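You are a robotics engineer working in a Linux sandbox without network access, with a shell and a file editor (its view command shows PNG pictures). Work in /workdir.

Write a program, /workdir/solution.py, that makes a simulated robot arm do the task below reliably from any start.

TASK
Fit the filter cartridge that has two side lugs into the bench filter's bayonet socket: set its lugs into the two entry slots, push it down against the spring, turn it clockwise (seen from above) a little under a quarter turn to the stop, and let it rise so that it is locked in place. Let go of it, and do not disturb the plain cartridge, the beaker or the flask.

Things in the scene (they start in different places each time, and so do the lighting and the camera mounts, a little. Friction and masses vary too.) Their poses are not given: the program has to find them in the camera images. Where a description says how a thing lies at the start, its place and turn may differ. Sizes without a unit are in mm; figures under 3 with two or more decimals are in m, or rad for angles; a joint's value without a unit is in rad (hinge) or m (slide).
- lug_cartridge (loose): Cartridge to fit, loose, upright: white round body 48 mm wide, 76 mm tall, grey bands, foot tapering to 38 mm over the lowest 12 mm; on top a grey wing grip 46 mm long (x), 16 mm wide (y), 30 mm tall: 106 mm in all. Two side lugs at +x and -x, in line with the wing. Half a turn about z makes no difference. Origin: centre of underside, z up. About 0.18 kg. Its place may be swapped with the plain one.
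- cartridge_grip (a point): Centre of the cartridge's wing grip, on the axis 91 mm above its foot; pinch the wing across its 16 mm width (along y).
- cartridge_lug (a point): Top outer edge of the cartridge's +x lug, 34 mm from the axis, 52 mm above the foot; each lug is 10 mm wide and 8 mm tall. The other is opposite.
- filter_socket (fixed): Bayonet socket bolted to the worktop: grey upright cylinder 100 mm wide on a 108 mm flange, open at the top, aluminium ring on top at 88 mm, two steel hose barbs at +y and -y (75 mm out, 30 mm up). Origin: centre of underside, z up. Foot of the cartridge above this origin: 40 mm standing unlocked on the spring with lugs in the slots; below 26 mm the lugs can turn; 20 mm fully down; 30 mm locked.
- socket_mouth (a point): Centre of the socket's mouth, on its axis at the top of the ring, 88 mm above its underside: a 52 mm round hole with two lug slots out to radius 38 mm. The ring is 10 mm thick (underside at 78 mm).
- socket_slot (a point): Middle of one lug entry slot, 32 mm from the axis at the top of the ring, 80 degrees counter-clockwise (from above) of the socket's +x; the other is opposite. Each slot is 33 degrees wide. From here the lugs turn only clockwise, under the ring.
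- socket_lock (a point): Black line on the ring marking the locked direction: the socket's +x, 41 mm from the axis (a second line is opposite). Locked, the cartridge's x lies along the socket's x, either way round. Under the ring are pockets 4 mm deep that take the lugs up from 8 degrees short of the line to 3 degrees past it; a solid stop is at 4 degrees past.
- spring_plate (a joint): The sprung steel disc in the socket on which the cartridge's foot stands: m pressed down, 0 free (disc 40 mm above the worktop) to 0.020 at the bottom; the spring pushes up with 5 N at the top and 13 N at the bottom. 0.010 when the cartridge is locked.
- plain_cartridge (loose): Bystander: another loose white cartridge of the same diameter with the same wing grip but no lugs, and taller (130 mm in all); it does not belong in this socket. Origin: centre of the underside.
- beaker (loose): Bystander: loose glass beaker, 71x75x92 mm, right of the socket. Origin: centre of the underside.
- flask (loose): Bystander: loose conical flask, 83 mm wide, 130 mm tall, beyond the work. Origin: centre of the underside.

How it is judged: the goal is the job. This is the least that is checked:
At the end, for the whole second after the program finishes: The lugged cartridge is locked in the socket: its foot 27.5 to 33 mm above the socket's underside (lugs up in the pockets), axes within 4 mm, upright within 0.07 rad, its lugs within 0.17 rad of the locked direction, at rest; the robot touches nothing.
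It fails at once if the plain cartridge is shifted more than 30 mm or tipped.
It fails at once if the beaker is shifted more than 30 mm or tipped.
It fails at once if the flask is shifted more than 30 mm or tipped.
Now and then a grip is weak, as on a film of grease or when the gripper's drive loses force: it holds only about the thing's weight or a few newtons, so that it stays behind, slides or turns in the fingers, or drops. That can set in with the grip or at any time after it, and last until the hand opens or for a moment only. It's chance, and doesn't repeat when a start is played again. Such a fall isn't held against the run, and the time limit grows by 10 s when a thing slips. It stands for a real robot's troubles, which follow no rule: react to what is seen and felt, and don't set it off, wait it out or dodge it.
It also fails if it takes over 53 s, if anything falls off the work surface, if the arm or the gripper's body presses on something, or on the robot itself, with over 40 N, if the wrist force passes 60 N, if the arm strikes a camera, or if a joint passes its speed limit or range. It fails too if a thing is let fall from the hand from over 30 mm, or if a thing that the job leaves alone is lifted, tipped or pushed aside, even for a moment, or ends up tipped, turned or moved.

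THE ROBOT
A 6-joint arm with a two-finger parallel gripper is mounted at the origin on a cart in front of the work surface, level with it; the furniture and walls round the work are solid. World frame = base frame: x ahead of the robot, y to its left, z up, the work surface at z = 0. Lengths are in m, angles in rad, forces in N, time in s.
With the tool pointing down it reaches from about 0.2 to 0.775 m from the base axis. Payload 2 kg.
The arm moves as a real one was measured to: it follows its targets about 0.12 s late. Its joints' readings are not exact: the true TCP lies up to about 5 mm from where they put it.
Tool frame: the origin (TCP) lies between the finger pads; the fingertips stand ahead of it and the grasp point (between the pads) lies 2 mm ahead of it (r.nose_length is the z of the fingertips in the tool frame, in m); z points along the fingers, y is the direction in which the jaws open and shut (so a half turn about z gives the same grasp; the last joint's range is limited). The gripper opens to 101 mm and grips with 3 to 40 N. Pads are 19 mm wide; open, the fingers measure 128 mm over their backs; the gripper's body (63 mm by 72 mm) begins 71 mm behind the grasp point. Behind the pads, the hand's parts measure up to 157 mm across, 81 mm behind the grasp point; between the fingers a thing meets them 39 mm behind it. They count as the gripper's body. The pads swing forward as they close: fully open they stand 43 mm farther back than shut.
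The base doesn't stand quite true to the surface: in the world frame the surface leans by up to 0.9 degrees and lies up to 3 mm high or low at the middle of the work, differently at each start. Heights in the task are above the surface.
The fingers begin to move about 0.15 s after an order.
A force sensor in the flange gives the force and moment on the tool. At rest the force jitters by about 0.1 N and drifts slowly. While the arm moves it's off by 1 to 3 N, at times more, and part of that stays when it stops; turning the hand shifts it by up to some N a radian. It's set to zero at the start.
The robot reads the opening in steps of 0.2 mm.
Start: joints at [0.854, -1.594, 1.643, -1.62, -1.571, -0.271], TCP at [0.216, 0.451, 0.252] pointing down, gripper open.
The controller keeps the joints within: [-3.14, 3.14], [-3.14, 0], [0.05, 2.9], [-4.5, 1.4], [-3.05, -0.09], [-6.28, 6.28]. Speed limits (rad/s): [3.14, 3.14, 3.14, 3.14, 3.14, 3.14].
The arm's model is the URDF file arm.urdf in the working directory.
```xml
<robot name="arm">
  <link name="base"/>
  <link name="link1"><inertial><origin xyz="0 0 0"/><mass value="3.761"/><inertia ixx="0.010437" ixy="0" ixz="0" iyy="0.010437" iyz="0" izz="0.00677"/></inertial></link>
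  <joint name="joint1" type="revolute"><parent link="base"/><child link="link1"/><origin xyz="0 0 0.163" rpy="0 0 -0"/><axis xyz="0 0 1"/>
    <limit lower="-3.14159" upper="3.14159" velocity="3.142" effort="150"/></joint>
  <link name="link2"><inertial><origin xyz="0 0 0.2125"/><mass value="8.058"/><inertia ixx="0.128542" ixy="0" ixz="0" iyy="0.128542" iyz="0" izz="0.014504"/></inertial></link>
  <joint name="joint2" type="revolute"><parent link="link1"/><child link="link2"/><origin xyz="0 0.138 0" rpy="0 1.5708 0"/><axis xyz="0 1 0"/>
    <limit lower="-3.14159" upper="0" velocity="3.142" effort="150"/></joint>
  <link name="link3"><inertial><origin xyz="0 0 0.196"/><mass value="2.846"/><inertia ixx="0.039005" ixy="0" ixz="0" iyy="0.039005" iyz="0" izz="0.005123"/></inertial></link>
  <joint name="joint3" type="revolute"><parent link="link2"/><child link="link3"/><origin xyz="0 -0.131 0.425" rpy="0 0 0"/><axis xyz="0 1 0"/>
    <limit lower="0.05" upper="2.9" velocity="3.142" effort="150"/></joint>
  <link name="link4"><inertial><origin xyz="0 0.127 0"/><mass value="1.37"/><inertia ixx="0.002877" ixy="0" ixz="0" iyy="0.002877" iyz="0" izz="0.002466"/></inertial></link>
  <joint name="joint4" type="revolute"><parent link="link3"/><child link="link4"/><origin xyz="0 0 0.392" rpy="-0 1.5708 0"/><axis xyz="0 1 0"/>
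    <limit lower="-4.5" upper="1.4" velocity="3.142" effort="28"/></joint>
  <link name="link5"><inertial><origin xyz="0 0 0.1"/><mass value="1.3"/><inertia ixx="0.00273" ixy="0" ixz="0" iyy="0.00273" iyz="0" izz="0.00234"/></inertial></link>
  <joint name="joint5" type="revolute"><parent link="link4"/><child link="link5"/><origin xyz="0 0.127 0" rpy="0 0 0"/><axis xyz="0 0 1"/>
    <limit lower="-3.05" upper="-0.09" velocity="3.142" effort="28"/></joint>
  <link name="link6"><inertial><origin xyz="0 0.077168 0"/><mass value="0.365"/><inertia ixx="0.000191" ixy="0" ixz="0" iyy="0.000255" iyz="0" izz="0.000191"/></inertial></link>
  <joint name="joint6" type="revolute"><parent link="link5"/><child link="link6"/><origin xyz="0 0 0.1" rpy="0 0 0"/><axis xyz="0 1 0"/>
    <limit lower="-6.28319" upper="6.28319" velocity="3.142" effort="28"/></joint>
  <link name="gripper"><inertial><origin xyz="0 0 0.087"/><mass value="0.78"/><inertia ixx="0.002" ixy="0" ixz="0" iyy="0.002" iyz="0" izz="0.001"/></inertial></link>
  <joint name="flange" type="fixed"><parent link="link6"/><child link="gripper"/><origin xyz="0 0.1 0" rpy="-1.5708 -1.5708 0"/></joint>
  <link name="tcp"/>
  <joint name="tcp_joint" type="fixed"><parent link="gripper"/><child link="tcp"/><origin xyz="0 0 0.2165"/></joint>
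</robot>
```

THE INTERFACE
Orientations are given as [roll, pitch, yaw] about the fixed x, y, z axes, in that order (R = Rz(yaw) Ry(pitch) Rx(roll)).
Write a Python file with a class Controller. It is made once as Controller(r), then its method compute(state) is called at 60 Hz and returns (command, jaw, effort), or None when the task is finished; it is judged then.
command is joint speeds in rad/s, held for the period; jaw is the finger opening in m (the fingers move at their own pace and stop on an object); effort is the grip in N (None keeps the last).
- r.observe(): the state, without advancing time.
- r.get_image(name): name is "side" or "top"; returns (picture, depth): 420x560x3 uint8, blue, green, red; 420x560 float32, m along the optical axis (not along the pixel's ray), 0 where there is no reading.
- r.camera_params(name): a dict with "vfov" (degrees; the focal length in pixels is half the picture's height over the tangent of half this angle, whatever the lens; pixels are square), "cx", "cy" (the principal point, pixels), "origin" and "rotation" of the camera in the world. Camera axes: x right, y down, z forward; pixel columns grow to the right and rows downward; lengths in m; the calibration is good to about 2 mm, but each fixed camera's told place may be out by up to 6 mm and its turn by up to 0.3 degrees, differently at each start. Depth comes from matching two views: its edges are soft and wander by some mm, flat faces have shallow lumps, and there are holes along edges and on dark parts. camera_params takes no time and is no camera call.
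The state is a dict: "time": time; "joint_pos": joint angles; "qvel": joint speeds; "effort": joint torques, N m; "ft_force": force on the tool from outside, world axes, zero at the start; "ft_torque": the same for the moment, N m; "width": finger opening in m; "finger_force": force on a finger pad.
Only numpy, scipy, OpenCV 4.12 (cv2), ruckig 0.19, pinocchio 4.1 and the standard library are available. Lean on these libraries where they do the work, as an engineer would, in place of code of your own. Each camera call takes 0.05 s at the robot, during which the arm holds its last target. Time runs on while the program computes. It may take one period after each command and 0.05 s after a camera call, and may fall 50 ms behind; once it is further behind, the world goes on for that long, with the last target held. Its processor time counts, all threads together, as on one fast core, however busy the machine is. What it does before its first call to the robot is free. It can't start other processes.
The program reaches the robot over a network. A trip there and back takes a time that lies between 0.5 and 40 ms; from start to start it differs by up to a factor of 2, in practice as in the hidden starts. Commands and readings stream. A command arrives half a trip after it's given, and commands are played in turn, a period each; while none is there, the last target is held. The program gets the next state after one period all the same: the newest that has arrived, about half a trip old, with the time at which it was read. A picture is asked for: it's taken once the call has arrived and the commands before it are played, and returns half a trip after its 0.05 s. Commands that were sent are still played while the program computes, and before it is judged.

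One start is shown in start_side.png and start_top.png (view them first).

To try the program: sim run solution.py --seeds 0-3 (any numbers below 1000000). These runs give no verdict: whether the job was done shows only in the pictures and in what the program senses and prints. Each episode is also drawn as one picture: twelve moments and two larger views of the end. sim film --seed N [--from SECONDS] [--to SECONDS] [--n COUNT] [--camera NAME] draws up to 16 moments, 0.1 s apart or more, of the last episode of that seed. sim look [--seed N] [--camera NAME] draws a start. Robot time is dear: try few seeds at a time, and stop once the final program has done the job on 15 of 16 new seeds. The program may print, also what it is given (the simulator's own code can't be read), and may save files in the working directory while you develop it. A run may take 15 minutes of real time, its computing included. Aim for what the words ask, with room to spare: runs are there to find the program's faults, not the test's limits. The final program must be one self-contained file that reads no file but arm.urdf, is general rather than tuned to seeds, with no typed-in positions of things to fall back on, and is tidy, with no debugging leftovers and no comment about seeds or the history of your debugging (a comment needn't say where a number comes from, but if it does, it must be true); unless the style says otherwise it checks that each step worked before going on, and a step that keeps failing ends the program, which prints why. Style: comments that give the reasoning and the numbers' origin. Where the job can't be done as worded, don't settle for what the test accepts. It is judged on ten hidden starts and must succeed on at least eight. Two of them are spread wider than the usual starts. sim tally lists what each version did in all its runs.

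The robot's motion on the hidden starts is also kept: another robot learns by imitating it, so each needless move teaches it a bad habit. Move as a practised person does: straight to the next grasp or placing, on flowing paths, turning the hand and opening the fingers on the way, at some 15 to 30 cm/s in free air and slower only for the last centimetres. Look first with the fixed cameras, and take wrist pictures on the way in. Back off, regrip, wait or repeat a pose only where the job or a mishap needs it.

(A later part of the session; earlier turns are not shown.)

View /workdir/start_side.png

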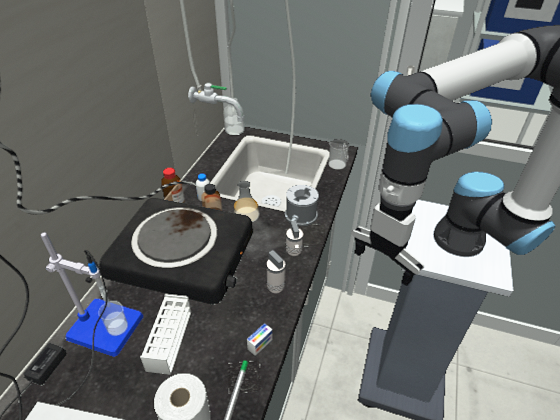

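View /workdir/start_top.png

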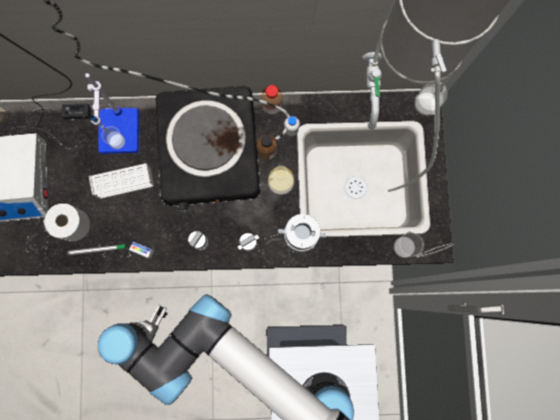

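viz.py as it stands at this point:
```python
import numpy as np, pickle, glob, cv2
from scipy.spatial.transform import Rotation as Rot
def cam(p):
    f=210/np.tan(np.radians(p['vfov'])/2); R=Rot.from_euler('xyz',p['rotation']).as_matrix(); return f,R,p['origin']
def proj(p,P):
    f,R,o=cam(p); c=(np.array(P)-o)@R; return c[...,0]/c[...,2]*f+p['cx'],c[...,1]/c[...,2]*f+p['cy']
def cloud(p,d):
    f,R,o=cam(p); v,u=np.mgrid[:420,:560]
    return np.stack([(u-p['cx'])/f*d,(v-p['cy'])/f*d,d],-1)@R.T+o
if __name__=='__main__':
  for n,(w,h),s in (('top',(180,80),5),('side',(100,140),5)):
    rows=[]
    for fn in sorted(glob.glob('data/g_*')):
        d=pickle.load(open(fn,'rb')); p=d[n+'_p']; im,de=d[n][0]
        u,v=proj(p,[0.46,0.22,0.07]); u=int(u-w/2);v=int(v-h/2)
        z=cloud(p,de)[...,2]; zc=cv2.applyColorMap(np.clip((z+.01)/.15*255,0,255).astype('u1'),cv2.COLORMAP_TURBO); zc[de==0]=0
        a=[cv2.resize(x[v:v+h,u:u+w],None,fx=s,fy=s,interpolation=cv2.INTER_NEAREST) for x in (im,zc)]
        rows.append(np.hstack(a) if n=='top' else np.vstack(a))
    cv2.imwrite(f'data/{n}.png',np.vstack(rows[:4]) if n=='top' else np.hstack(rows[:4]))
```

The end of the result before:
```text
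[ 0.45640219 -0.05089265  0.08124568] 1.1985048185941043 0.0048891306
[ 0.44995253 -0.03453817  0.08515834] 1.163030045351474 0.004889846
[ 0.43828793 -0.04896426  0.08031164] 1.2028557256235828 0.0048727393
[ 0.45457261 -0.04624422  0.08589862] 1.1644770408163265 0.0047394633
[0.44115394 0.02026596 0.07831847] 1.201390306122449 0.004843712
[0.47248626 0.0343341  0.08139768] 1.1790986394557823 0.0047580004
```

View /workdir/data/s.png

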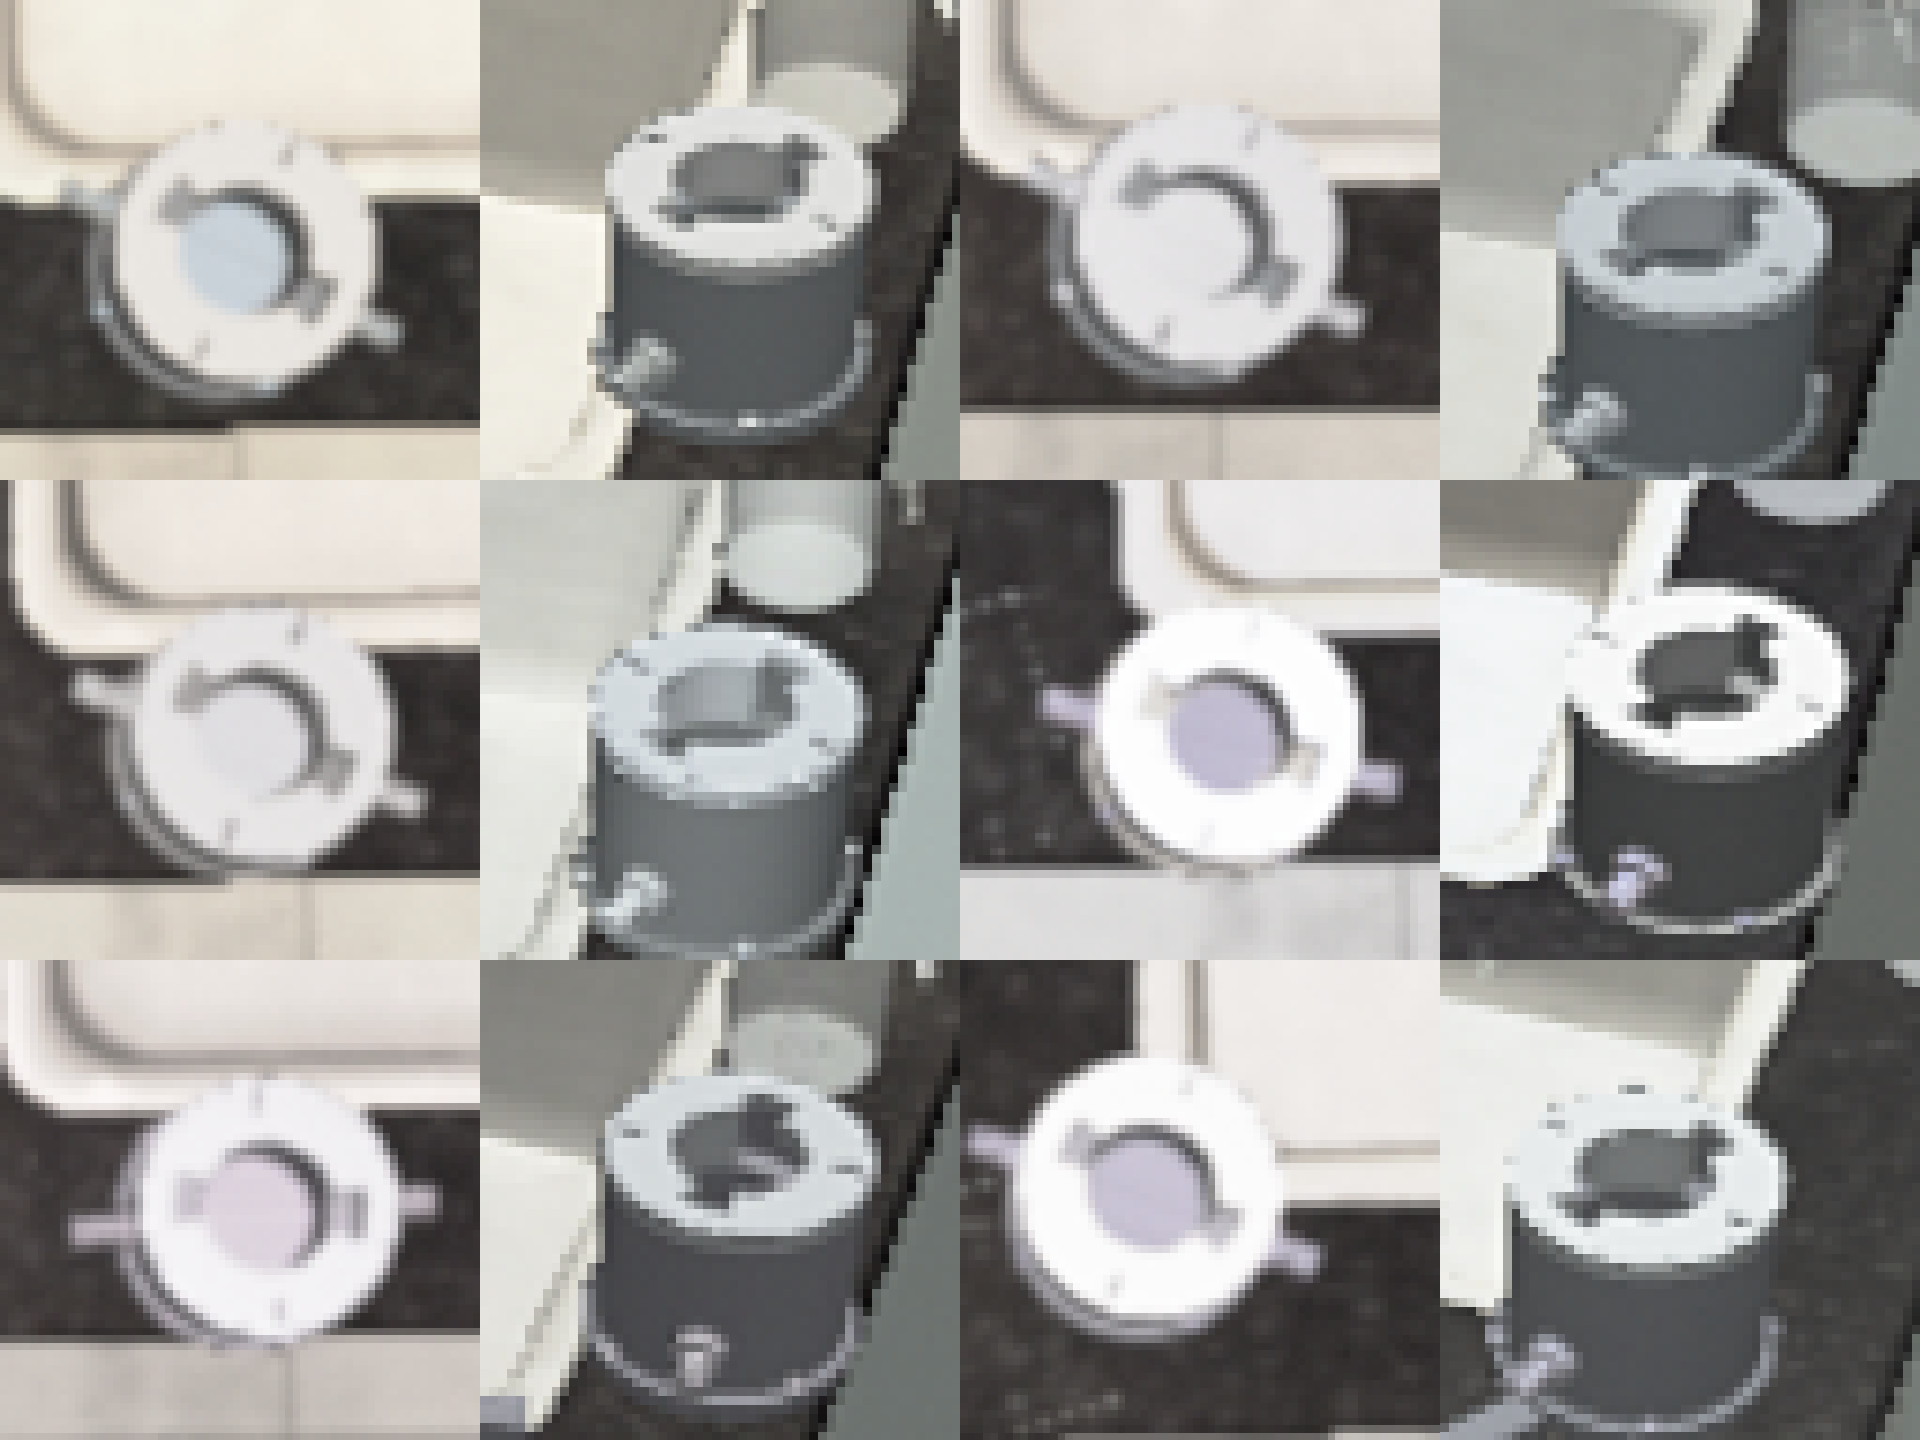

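```bash
cd /workdir; cat > viz3.py <<'E'
from viz import *
import pinocchio as pin
m=pin.buildModelFromUrdf('arm.urdf');D=m.createData()
rows=[]
for fn in sorted(glob.glob('data/g_*'))[:4]:
    d=pickle.load(open(fn,'rb')); col=[]
    pin.framesForwardKinematics(m,D,d['state']['joint_pos']); T=D.oMf[m.getFrameId('tcp')]
    for n,back in(('top',.37),('side',.37),('side',.08)):
        p=d[n+'_p']; im=d[n][0][0]
        c=T.translation-back*T.rotation[:,2]
        u,v=proj(p,c);u=int(u);v=int(v); h=48
        col.append(cv2.resize(im[v-h:v+h,u-h:u+h],(480,480),interpolation=cv2.INTER_NEAREST))
        if n=='top': print(cloud(p,d[n][0][1])[v-3:v+4,u-3:u+4,2].mean()-T.translation[2], im[v,u])
    rows.append(np.vstack(col))
print(T)
cv2.imwrite('data/s.png',np.hstack(rows))
d=pickle.load(open(sorted(glob.glob('data/g_*'))[1],'rb'))
z=cloud(d['top_p'],d['top'][0][1])[...,2]
cv2.imwrite('data/z.png',cv2.resize(np.vstack([cv2.applyColorMap(np.clip((z+.01)/.2*255,0,255).astype('u1'),cv2.COLORMAP_TURBO)[60:300],d['top'][0][0][60:300]]),None,fx=3,fy=3))
E
python3 viz3.py; sim look --camera xx
```

View /workdir/data/s.png

View /workdir/data/z.png

```text
0.37005135194855454 [225 201 148]
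0.39900674842230566 [246 230 181]
0.3701140114957906 [232 203 153]
0.39350828761559425 [236 215 160]
  R =
    0.431173     0.902269  3.66871e-06
    0.902269    -0.431173 -6.76637e-06
-4.52324e-06  6.22764e-06           -1
  p = 0.215581 0.451129 0.251989

refused: cameras: side, top
```

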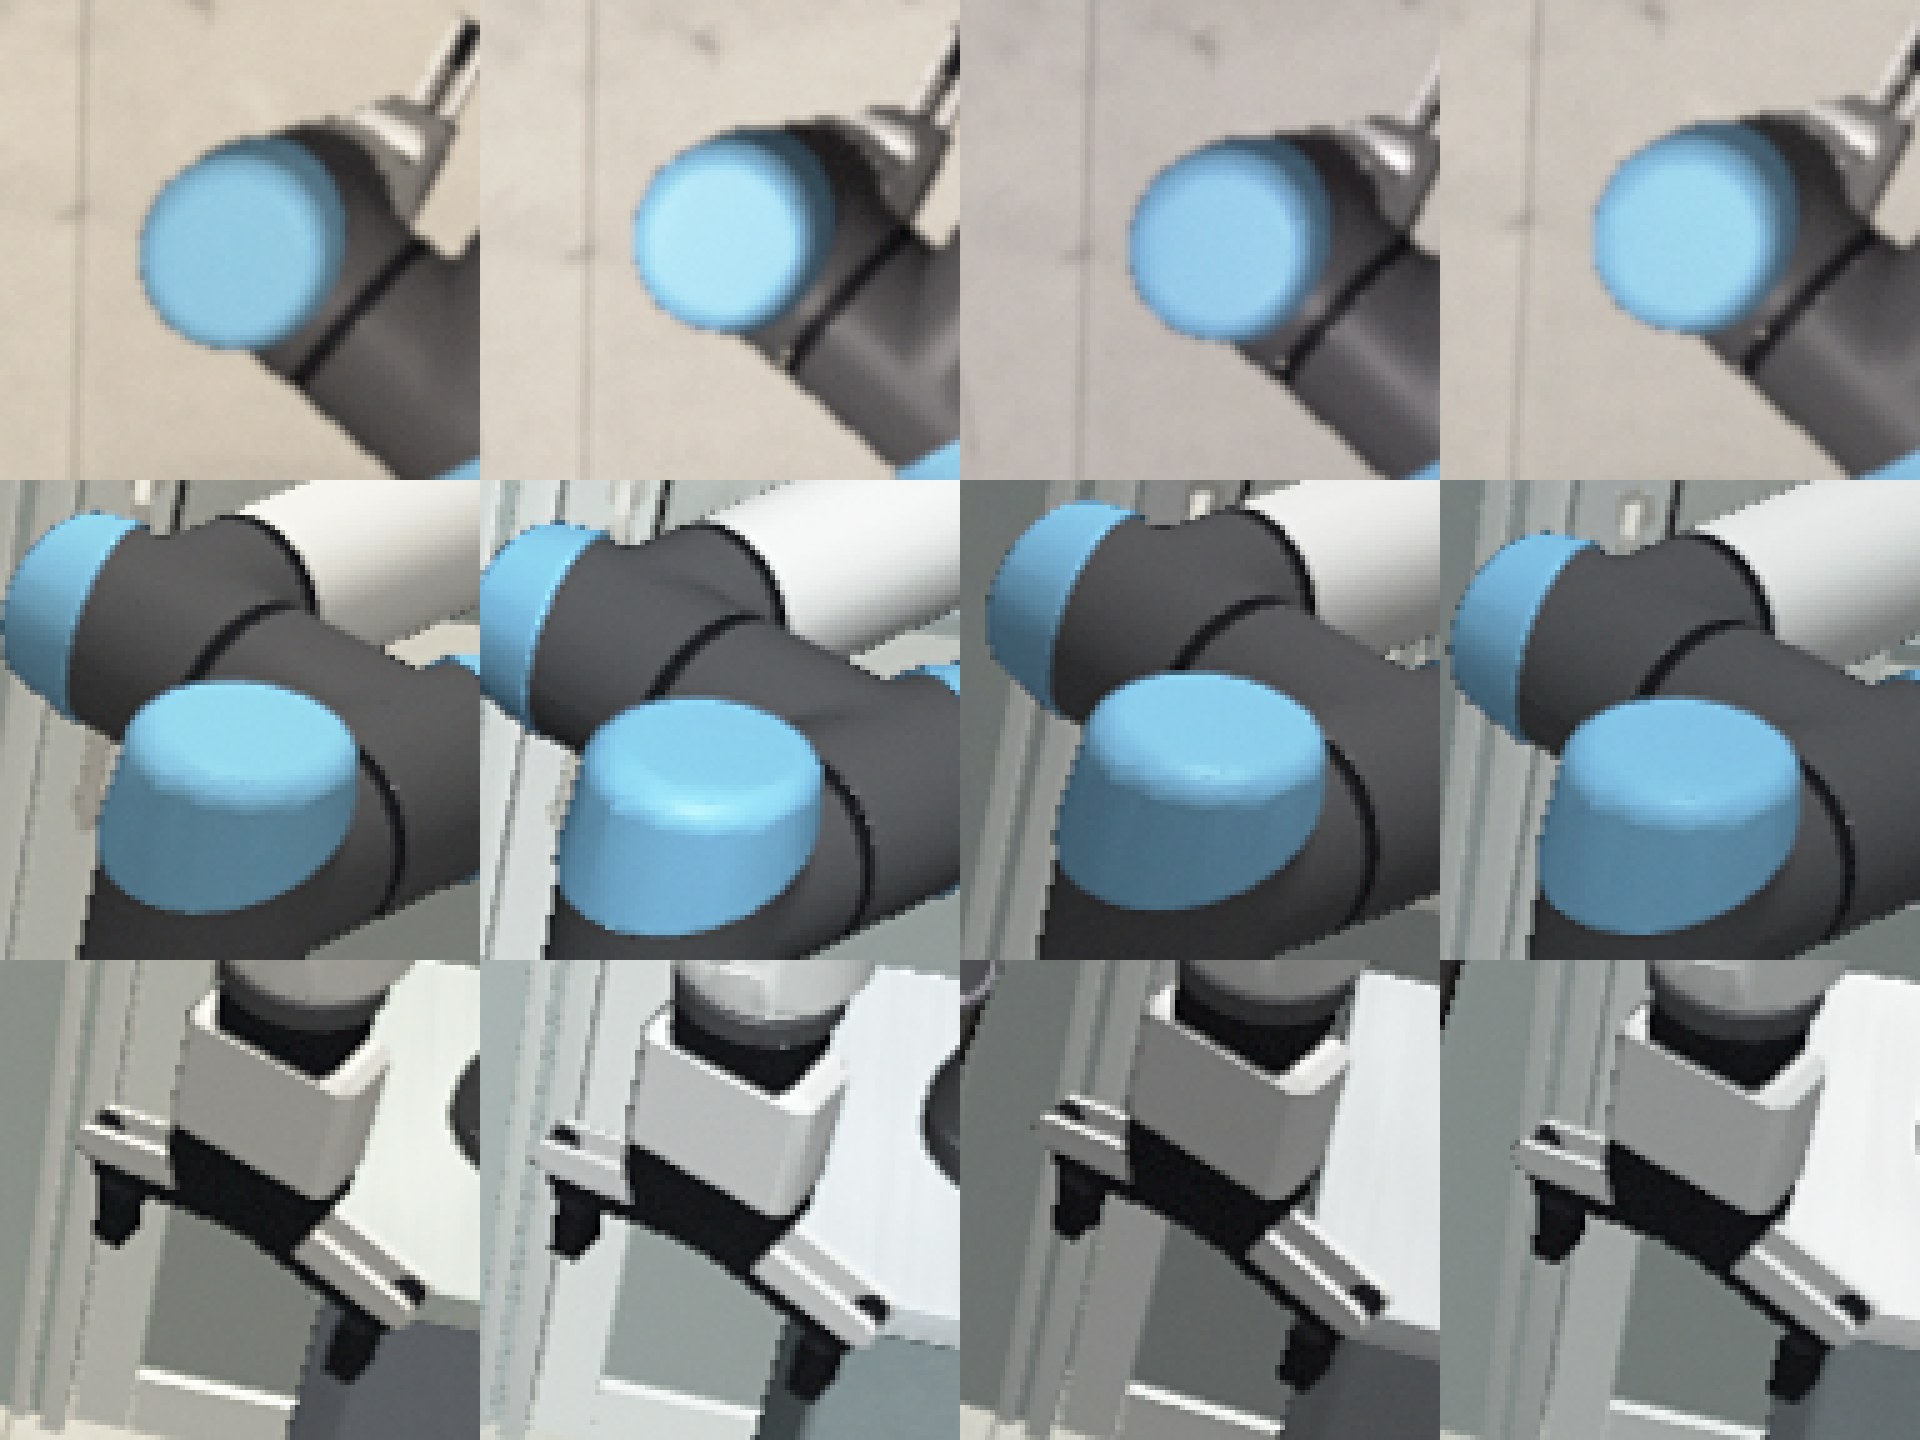

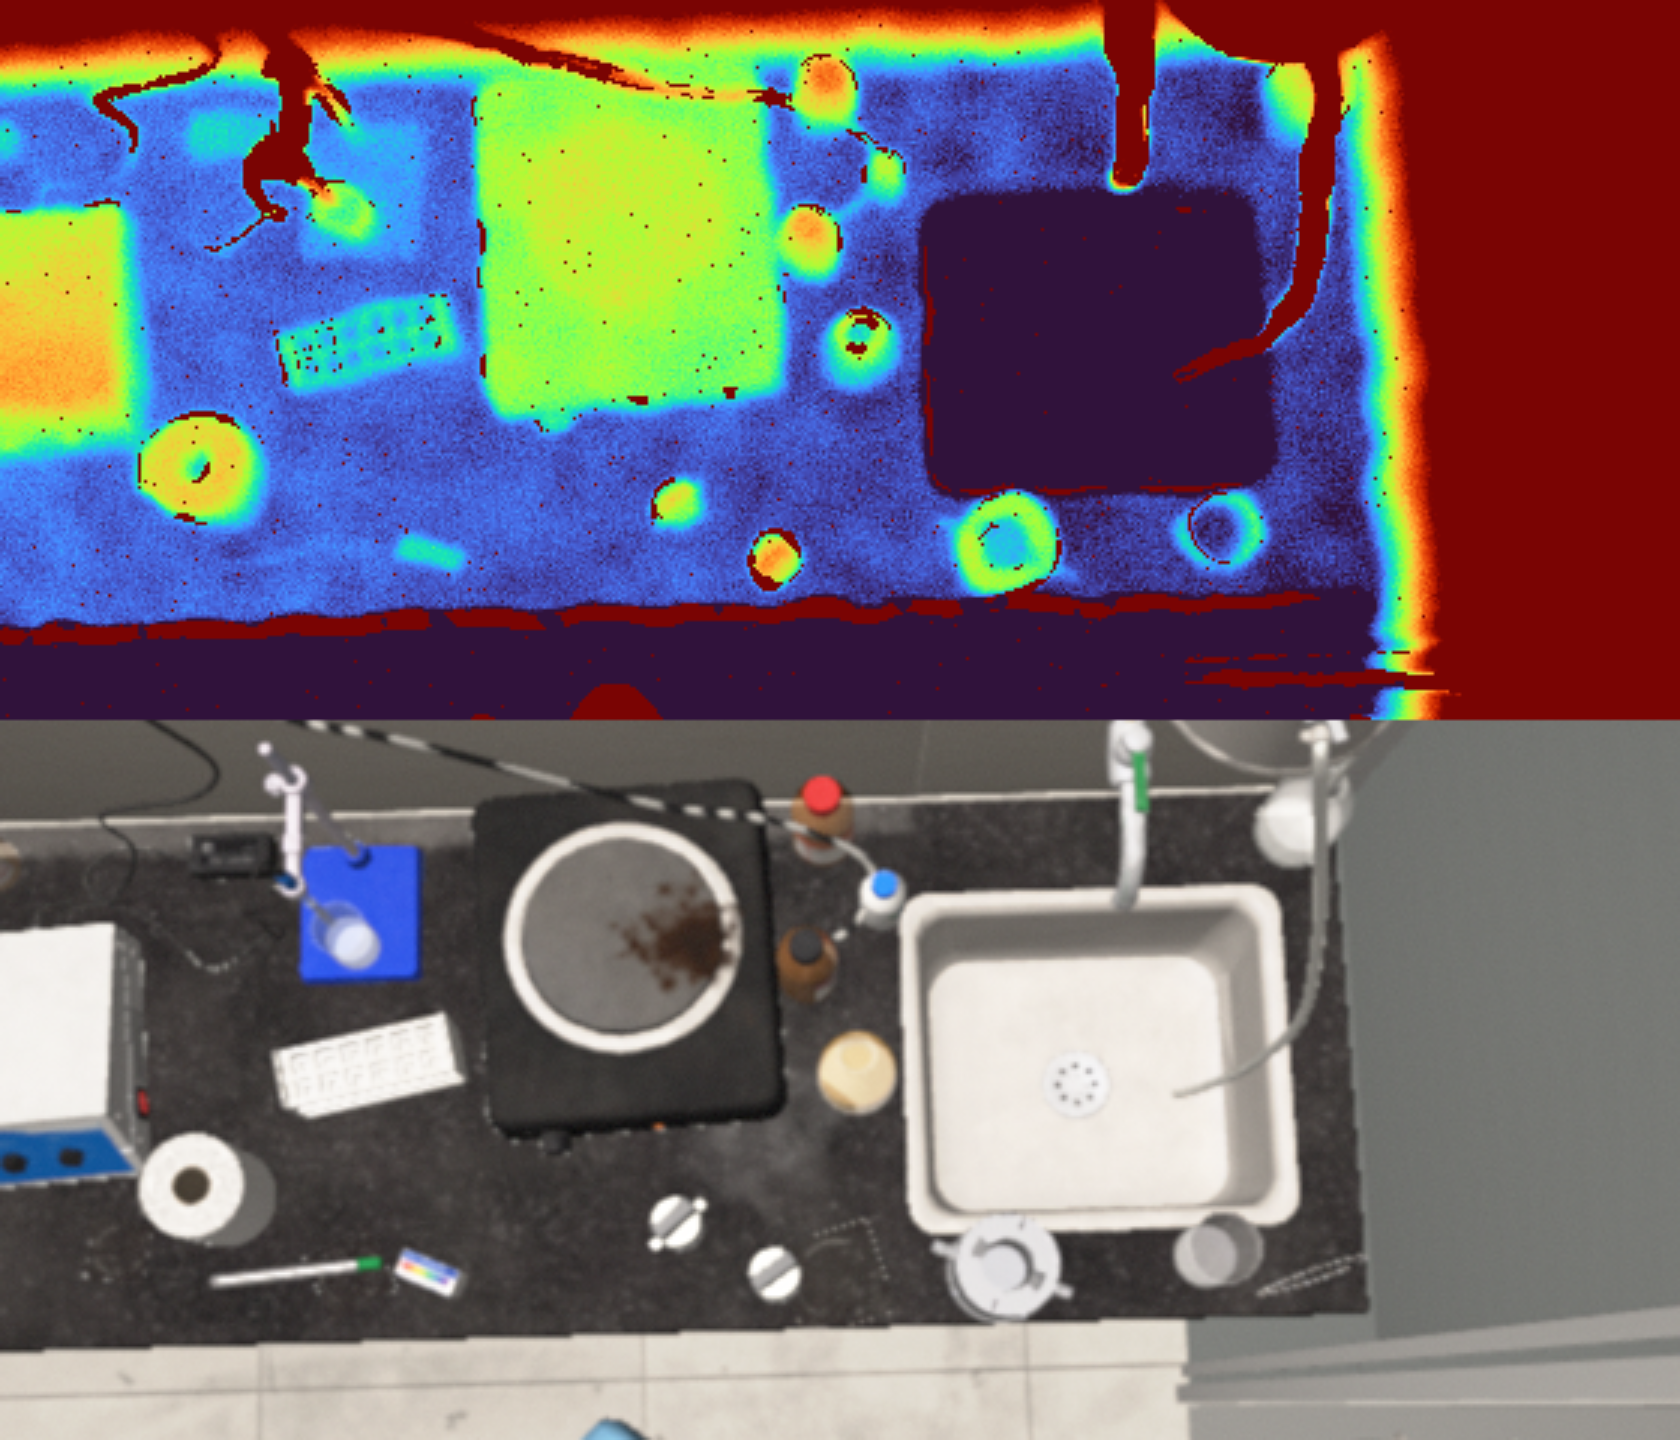

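```bash
cd /workdir; cat > vis.py <<'E'
import cv2
import numpy as np
import pinocchio as pin
from scipy.optimize import least_squares

cv2.setNumThreads(1)
MM = 1e-3
DEG = np.pi / 180
UP = np.array([0.0, 0.0, 1.0])

def rot_z(angle):
    return pin.rpy.rpyToMatrix(0.0, 0.0, float(angle))

def wrap_half(angle):
    """The smallest turn equal to `angle` for a thing that looks the same after half a turn."""
    return (angle + np.pi / 2) % np.pi - np.pi / 2

class Camera:
    def __init__(self, focal, centre, origin, rotation):
        self.focal, self.centre, self.origin, self.rotation = focal, centre, origin, rotation

    @classmethod
    def from_params(cls, p):
        return cls(210 / np.tan(p["vfov"] * DEG / 2), np.array([p["cx"], p["cy"]]),
                   np.array(p["origin"], float), pin.rpy.rpyToMatrix(np.array(p["rotation"], float)))

    def corrected(self, error):
        return Camera(self.focal, self.centre, self.origin + error[:3], pin.exp3(error[3:]) @ self.rotation)

    def project(self, points):
        c = (points - self.origin) @ self.rotation
        return c[..., :2] / c[..., 2:] * self.focal + self.centre

    def rays(self, pixels):
        xy = (pixels - self.centre) / self.focal
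        return np.concatenate([xy, np.ones_like(xy[..., :1])], -1) @ self.rotation.T

    def at_height(self, pixel, z):
        ray = self.rays(np.asarray(pixel, float))
        return self.origin + ray * (z - self.origin[2]) / ray[2]

    def cloud(self, depth, step=1):
        v, u = np.mgrid[:depth.shape[0]:step, :depth.shape[1]:step]
        d = depth[::step, ::step, None]
        return self.origin + self.rays(np.stack([u, v], -1)) * np.where(d > 0, d, np.nan)

def arc(radius, z, start=0.0, stop=360.0, n=25):
    a = np.linspace(start, stop, n) * DEG
    return np.stack([radius * np.cos(a), radius * np.sin(a), np.full(n, float(z))], 1)

def box(xs, ys, zs):
    return np.array([[x, y, z] for x in xs for y in ys for z in zs], float)

def wall(name, facing, rings, strips=1):
    edges = np.linspace(facing - 90, facing + 90, strips + 1)
    return [(f"{name}{i}", np.vstack([arc(*rings[0], a, b, 9), arc(*rings[1], b, a, 9)]), False)
            for i, (a, b) in enumerate(zip(edges, edges[1:]))]

def cartridge_parts(eye, shoulder=76, lugs=True, held=False):
    facing = np.arctan2(eye[1], eye[0]) / DEG
    near_x, near_y = np.copysign(1, eye[0]), np.copysign(1, eye[1])
    def lug(s):
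        xs = (23 * s, 34 * s)
        return [("lug side", box(xs, (-5, 5), (44, 52)), True), ("lug", box(xs, (-5, 5), (52,)), True)] if lugs else []
    def finger(s):
        return [("finger", box((-9.5, 9.5), (8 * s, 19 * s), (80, 130)), True)] if held else []
    parts = lug(-near_x)
    parts += wall("foot", facing, [(19, 0), (24, 12)], 2)
    parts += wall("body", facing, [(24, 12), (24, shoulder)], 4)
    parts += wall("band", facing, [(24, shoulder - 8), (24, shoulder - 1)])
    parts += lug(near_x)
    parts += [("shoulder", arc(24, shoulder), True)] + finger(-near_y)
    heights = (shoulder, shoulder + 30)
    parts += [("wing end", box((23 * near_x,), (-8, 8), heights), True),
              ("wing side", box((-23, 23), (8 * near_y,), heights), True),
              ("wing", box((-23, 23), (-8, 8), heights[1:]), True)]
    return parts + finger(near_y)

def keyhole(z):
    return np.vstack([piece for a in (80, 260) for piece in
                      (arc(38, z, a - 16.5, a + 16.5, 4), arc(26, z, a + 16.5, a + 163.5, 11))])

def socket_parts(eye):
    facing = np.arctan2(eye[1], eye[0]) / DEG
    near = np.copysign(1, eye[1])
    def barb(s):
        return [(f"barb{s}", np.vstack([box((-5, 5), (50 * s, 75 * s), (27, 33)), box((-3, 3), (50 * s, 75 * s), (25, 35))]), True)]
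    def pierced(z, hole):
        return np.vstack([arc(50, z, n=37), hole, hole[:1]])
    parts = [("flange", np.vstack([arc(54, 0), arc(54, 6)]), True)] + barb(-near)
    parts += [("bore", np.vstack([arc(49, 6), arc(49, 88)]), True), ("plate", arc(25, 40), True),
              ("ledge", pierced(62, arc(26, 62)), False),
              ("hole edge", pierced(78, keyhole(78)), False)]
    parts += wall("wall", facing, [(50, 6), (50, 80)], 3) + wall("rim", facing, [(50, 80), (50, 88)]) + barb(near)
    parts += [("ring", pierced(88, keyhole(88)), False)]
    return parts + [("mark", box((36 * s, 46 * s), (-1, 1), (88,)), True) for s in (1, -1)]

FINE = 4

class Match:
    def __init__(self, camera, picture, parts, position, anchor, blur, behind=None, lean=np.eye(3), radius=0.05, floor=None):
        self.camera, self.parts, self.blur, self.lean = camera, parts, blur, lean
        self.position, self.anchor = position, anchor
        top = max(p[1][:, 2].max() for p in parts(UP))
        radius = max(np.hypot(p[1][:, 0], p[1][:, 1]).max() for p in parts(UP))
        extent = camera.project(position + np.vstack([arc(radius, 0), arc(radius, top)]) * MM)
        self.corner = np.maximum(extent.min(0).astype(int) - 5, 0)
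        end = extent.max(0).astype(int) + 7
        window = np.s_[self.corner[1]:end[1], self.corner[0]:end[0]]
        self.patch = picture[window].astype(np.float32)
        self.behind = None if behind is None else behind[window].astype(np.float32)
        h, w = self.patch.shape[:2]
        self.cell = (np.arange(h * FINE)[:, None] // FINE * w + np.arange(w * FINE) // FINE).ravel()
        self.names = ["behind"] + sorted({p[0] for e in (1, -1) for p in parts(np.full(3, e))})

    def cover(self, shift, yaw):
        h, w = self.patch.shape[:2]
        rotation = self.lean @ rot_z(yaw)
        parts = self.parts((self.camera.origin - self.position) @ rotation)
        pixels = self.camera.project(self.position + np.vstack([p[1] for p in parts]) @ rotation.T * MM)
        pixels = np.rint(((pixels + shift - self.corner + 0.5) * FINE - 0.5) * 16).astype(np.int32)
        labels = np.zeros((h * FINE, w * FINE), np.uint8)
        first = 0
        for name, points, convex in parts:
            outline = pixels[first:first + len(points)]
            first += len(points)
            cv2.fillPoly(labels, [cv2.convexHull(outline) if convex else outline], self.names.index(name), shift=4)
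        n = len(self.names)
        share = np.bincount(self.cell * n + labels.ravel(), minlength=h * w * n).astype(np.float32) / FINE ** 2
        return cv2.GaussianBlur(share.reshape(h, w, n), (5, 5), self.blur)

    def backdrop(self, cover):
        if self.behind is not None:
            return self.behind
        hidden = cv2.dilate((cover[..., 0] < 0.9).astype(np.uint8), np.ones((3, 3), np.uint8))
        _, nearest = cv2.distanceTransformWithLabels(hidden, cv2.DIST_L2, 3, labelType=cv2.DIST_LABEL_PIXEL)
        return self.patch[hidden == 0][nearest - 1]

    def paint(self, cover, behind, weight):
        a = cover[..., 1:].reshape(-1, cover.shape[2] - 1)
        aw = a * weight.reshape(-1, 1)
        rest = (self.patch - cover[..., :1] * behind).reshape(-1, 3)
        colours = np.linalg.solve(aw.T @ a + 0.05 * np.eye(a.shape[1]), aw.T @ rest + 0.05 * 128).astype(np.float32)
        return cover[..., 1:] @ colours + cover[..., :1] * behind, colours

    def misfit(self, shift, yaw):
        cover = self.cover(shift, yaw)
        drawn, _ = self.paint(cover, self.backdrop(cover), np.ones(cover.shape[:2], np.float32))
        return np.abs(drawn - self.patch).mean()

    def refine(self, yaw, shift=(0.0, 0.0), rounds=8, turn=True):
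        shift = np.array(shift, float)
        weight = np.ones(self.patch.shape[:2], np.float32)
        for _ in range(rounds):
            cover = self.cover(shift, yaw)
            behind = self.backdrop(cover)
            drawn, colours = self.paint(cover, behind, weight)
            error = self.patch - drawn
            weight = 1 / (1 + (error ** 2).mean(2) / 25 ** 2)
            changes = [-np.gradient(cover, axis=1), -np.gradient(cover, axis=0)]
            if turn:
                changes.append((self.cover(shift, yaw + 2 * DEG) - self.cover(shift, yaw - 2 * DEG)) / 4)
            jac = np.stack([(c[..., 1:] @ colours + c[..., :1] * behind).ravel() for c in changes], 1)
            jw = jac * np.repeat(weight.ravel(), 3)[:, None]
            step = np.linalg.solve(jw.T @ jac + np.eye(len(changes)), jw.T @ error.ravel())
            shift += np.clip(step[:2], -1.5, 1.5)
            yaw += np.clip(step[2:], -8, 8).sum() * DEG
            if np.abs(step[:2]).max() < 0.03 and np.abs(step[2:]).sum() < 0.15:
                break
        self.n=_
        self.drawn = drawn
        self.shift, self.yaw = shift, yaw
        self.pixel = self.camera.project(self.position + self.lean[:, 2] * self.anchor) + shift
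        self.brightness = dict(zip(self.names[1:], colours.mean(1)))
        inside = cover[..., 0] < 0.9
        self.unexplained = (error[inside] ** 2).mean() / self.patch[inside].var(0).mean()
        return self

def fit_plane(cloud):
    p = cloud.reshape(-1, 3)
    p = p[(np.abs(p[:, 2]) < 0.025) & (np.hypot(p[:, 0], p[:, 1]) < 0.85)]
    a = np.c_[p[:, :2], np.ones(len(p))]
    keep = np.ones(len(p), bool)
    for band in (0.012, 0.008, 0.006, 0.006):
        plane = np.linalg.lstsq(a[keep], p[keep, 2], rcond=None)[0]
        keep = np.abs(a @ plane - p[:, 2]) < band
    return plane

def height_map(cloud, plane):
    h = cloud[..., 2] - cloud[..., :2] @ plane[:2] - plane[2]
    return np.clip(h, 0, 0.2).astype(np.float32)

def find_round(camera, cloud, height, profile, count):
    known = np.isfinite(height).astype(np.float32)
    h = np.nan_to_num(height)
    size = (camera.origin[2] - 0.08) / camera.focal / MM
    n = int(profile[-1][1] / size) + 1
    r = np.hypot(*np.mgrid[-n:n + 1, -n:n + 1]) * size
    cost = 0
    for inner, outer, level in profile:
        kernel = ((r >= inner) & (r <= outer)).astype(np.float32)
        miss = np.minimum(np.abs(h / MM - level), 50) * known
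        cost = cost + (cv2.filter2D(miss, -1, kernel) + 50) / (cv2.filter2D(known, -1, kernel) + 1) / len(profile)
    cost[cv2.blur((np.hypot(cloud[..., 0], cloud[..., 1]) < 0.78).astype(np.float32), (5, 5)) < 0.2] = np.inf
    found = []
    for _ in range(count):
        v, u = np.unravel_index(cost.argmin(), cost.shape)
        found.append((float(cost[v, u]), np.array([u, v], float)))
        cv2.circle(cost, (int(u), int(v)), int(40 / size), np.inf, -1)
    return found
E
cat > t1.py <<'E'
from vis import *
import pickle,glob,time,functools
rows=[]
def show(m): 
    f=lambda x:cv2.resize(np.clip(x,0,255).astype('u1'),(210,210),interpolation=0)
    return np.hstack([f(m.patch),f(m.drawn)])
for fn in sorted(glob.glob('data/g_*')):
    d=pickle.load(open(fn,'rb')); t=time.process_time()
    C={n:Camera.from_params(d[n+'_p']) for n in('top','side')}
    cl=C['top'].cloud(d['top'][0][1]); pl=fit_plane(cl[::3,::3]); pl2=fit_plane(C['side'].cloud(d['side'][0][1],3)); H=height_map(cl,pl)
    print('plane',pl[:2]/DEG,pl@[.45,.15,1]/MM,pl2[:2]/DEG,pl2@[.45,.15,1]/MM)
    row=[]
    for nm,prof,parts,anc in(('sock',[(0,17,42),(32,43,85),(60,68,0)],socket_parts,.088),('lug',[(0,14,95),(36,42,0)],cartridge_parts,.076)):
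        f=find_round(C['top'],cl,H,prof,4); print(nm,[(round(a,1),b) for a,b in f], time.process_time()-t)
        p=C['top'].at_height(f[0][1],anc); p[2]=pl@[p[0],p[1],1]
        m=Match(C['top'],d['top'][0][0],parts,p,anc,.7)
        ys=np.arange(0,180,15)*DEG; m.refine(0,rounds=2,turn=False); sc=[m.misfit(m.shift,y) for y in ys]; m.refine(ys[np.argmin(sc)],m.shift)
        p1=C['top'].at_height(m.pixel,p[2]+anc)
        m2=Match(C['side'],d['side'][0][0],parts,p1-anc*UP,anc,.5).refine(m.yaw,rounds=12)
        print('  ',np.round(sc,1),'\n  ',p1.round(4),m.shift.round(2),m2.shift.round(2),'yaw',round(m.yaw/DEG,1),round(m2.yaw/DEG,1),m.unexplained,m2.unexplained,m.n,m2.n,time.process_time()-t)
        row+=[show(m),show(m2)]
    rows.append(np.hstack(row))
cv2.imwrite('data/s.png',np.vstack(rows))
E
OMP_NUM_THREADS=1 python3 t1.py
```

View /workdir/data/s.png

```text
plane [-0.70587163  0.20090312] -2.3741151053362715 [-0.78542676 -0.13562539] 0.9504606550928308
sock [(5.4, array([337., 234.])), (20.1, array([134., 239.])), (20.3, array([281., 191.])), (22.9, array([179., 196.]))] 0.11212778000000001
   [3.7 4.1 4.4 4.1 4.1 4.1 4.1 4.1 4.  3.6 3.2 3.1] 
   [ 0.4519 -0.0473  0.0849] [1.44 1.04] [-0.05 -2.8 ] yaw 163.9 155.5 0.060421452 0.11035029 3 11 0.19366043300000002
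lug [(6.3, array([217., 221.])), (9.8, array([245., 240.])), (15.5, array([334., 220.])), (16.4, array([269., 139.]))] 0.23503243100000004
   [6.7 7.8 8.1 8.2 8.1 8.  7.8 7.4 6.3 5.6 2.8 5.5] 
   [0.5011 0.3043 0.0735] [-0.11 -0.26] [-0.96  1.62] yaw 148.2 148.0 0.036920037 0.4621833 2 11 0.27618344799999994
plane [0.18926352 0.7764422 ] 6.111443010004153 [0.44584526 0.78861293] -2.1580118518345945
sock [(4.6, array([334., 241.])), (19.9, array([285., 184.])), (20.5, array([139., 243.])), (22.7, array([296., 177.]))] 0.09338871800000004
   [4.6 5.1 5.2 5.6 5.1 4.9 4.8 4.9 5.2 5.  4.5 4.6] 
   [ 0.4469 -0.0366  0.0916] [1.41 0.3 ] [-1.7   3.15] yaw 149.1 158.5 0.15202463 0.22971174 4 11 0.17323095
lug [(6.1, array([225., 227.])), (10.4, array([260., 248.])), (15.5, array([273., 145.])), (17.0, array([325., 249.]))] 0.21405836700000003
   [7.  7.5 7.4 7.5 7.4 7.3 6.9 5.5 5.9 4.4 6.  6.6] 
   [0.5011 0.2882 0.0841] [-0.14 -0.19] [ 0.11 -0.46] yaw 130.5 131.9 0.068132095 0.58297026 4 11 0.2629604940000001
plane [0.81867274 0.04574402] -2.696931605777735 [ 0.87614927 -0.07260487] -3.1618726649970883
sock [(5.9, array([339., 244.])), (20.2, array([148., 244.])), (21.1, array([289., 185.])), (22.6, array([238., 252.]))] 0.08536276799999998
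   [4.5 4.1 4.8 4.9 4.7 4.5 4.4 4.4 4.5 5.  5.  4.3] 
   [ 0.4362 -0.0537  0.085 ] [1.6  0.24] [-0.18  0.21] yaw 13.0 3.6 0.10071527 0.121852964 5 7 0.15695847100000004
lug [(4.5, array([237., 242.])), (11.0, array([270., 230.])), (17.2, array([276., 142.])), (17.3, array([285., 166.]))] 0.19981052999999993
   [4.8 6.1 6.4 6.9 7.2 7.1 7.1 7.  6.9 6.6 5.9 5.1] 
   [0.4498 0.2472 0.0733] [ 0.62 -0.72] [-0.71  0.4 ] yaw -7.1 -9.0 0.08114743 0.18242064 4 10 0.2441229410000001
plane [-0.17463703  0.36802963] 5.920084782897131 [-0.14348012  0.53454007] -4.882988245903767
sock [(4.1, array([341., 246.])), (19.9, array([147., 246.])), (20.3, array([295., 192.])), (22.5, array([183., 232.]))] 0.0910820750000001
   [3.6 4.  4.1 3.8 3.9 4.1 3.9 4.  3.8 3.6 3.4 3.1] 
   [ 0.4562 -0.0424  0.0927] [ 0.4  -0.09] [1.07 2.94] yaw 164.5 156.1 0.08236481 0.19330658 1 11 0.15906414300000016
lug [(5.7, array([179., 224.])), (12.6, array([256., 240.])), (15.0, array([279., 147.])), (17.7, array([352., 237.]))] 0.19971638000000014
   [8.9 9.1 9.1 9.  8.7 8.2 6.4 3.9 6.2 7.8 9.2 8.7] 
   [0.5174 0.432  0.0835] [-0.13  1.07] [-0.45  0.2 ] yaw 107.5 93.0 0.07297212 0.6903558 7 11 0.257287877
plane [-0.04737387  0.77666963] -5.174305909083818 [0.04928264 0.7295683 ] -1.0613502232309038
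sock [(4.5, array([316., 248.])), (20.0, array([139., 244.])), (20.8, array([290., 189.])), (21.5, array([221., 257.]))] 0.09500354999999994
   [4.3 4.1 4.4 4.4 4.1 4.  4.1 4.  4.2 4.2 4.5 3.9] 
   [0.4368 0.0145 0.081 ] [ 0.51 -0.22] [-0.07 -0.55] yaw 165.3 165.5 0.14379185 0.11754164 2 5 0.15221396599999992
lug [(5.7, array([218., 247.])), (10.1, array([249., 220.])), (14.6, array([274., 148.])), (17.2, array([311., 235.]))] 0.19680540700000004
   [8.6 8.3 8.2 8.1 8.  7.8 7.4 8.5 7.1 7.5 8.2 8.7] 
   [0.4453 0.3104 0.0729] [-1.92  0.38] [ 0.62 -0.53] yaw 116.6 112.4 0.07812586 0.23479638 7 6 0.23890349600000005
plane [-0.50784034 -0.0216138 ] 0.9249206911612446 [-0.61640951 -0.11086129] 0.0942354694292392
sock [(5.1, array([302., 239.])), (19.3, array([134., 253.])), (20.3, array([286., 199.])), (23.1, array([146., 259.]))] 0.07366146500000004
   [3.4 3.2 3.2 3.2 3.2 3.5 3.5 3.3 3.3 3.2 3.5 3.9] 
   [0.4796 0.0592 0.0887] [-1.1  -0.21] [-1.55 -1.58] yaw 137.3 158.6 0.08826309 0.10126256 4 10 0.15472599900000006
lug [(5.9, array([188., 237.])), (10.7, array([233., 241.])), (16.2, array([280., 195.])), (16.4, array([269., 152.]))] 0.19864667899999988
   [8.6 9.  9.  8.8 8.8 8.7 8.1 7.  7.3 6.  7.3 7.5] 
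   [0.4938 0.3907 0.0764] [-1.4  0.9] [-0.62 -1.93] yaw 134.0 133.1 0.0516839 0.2716985 5 6 0.24269483999999997
```

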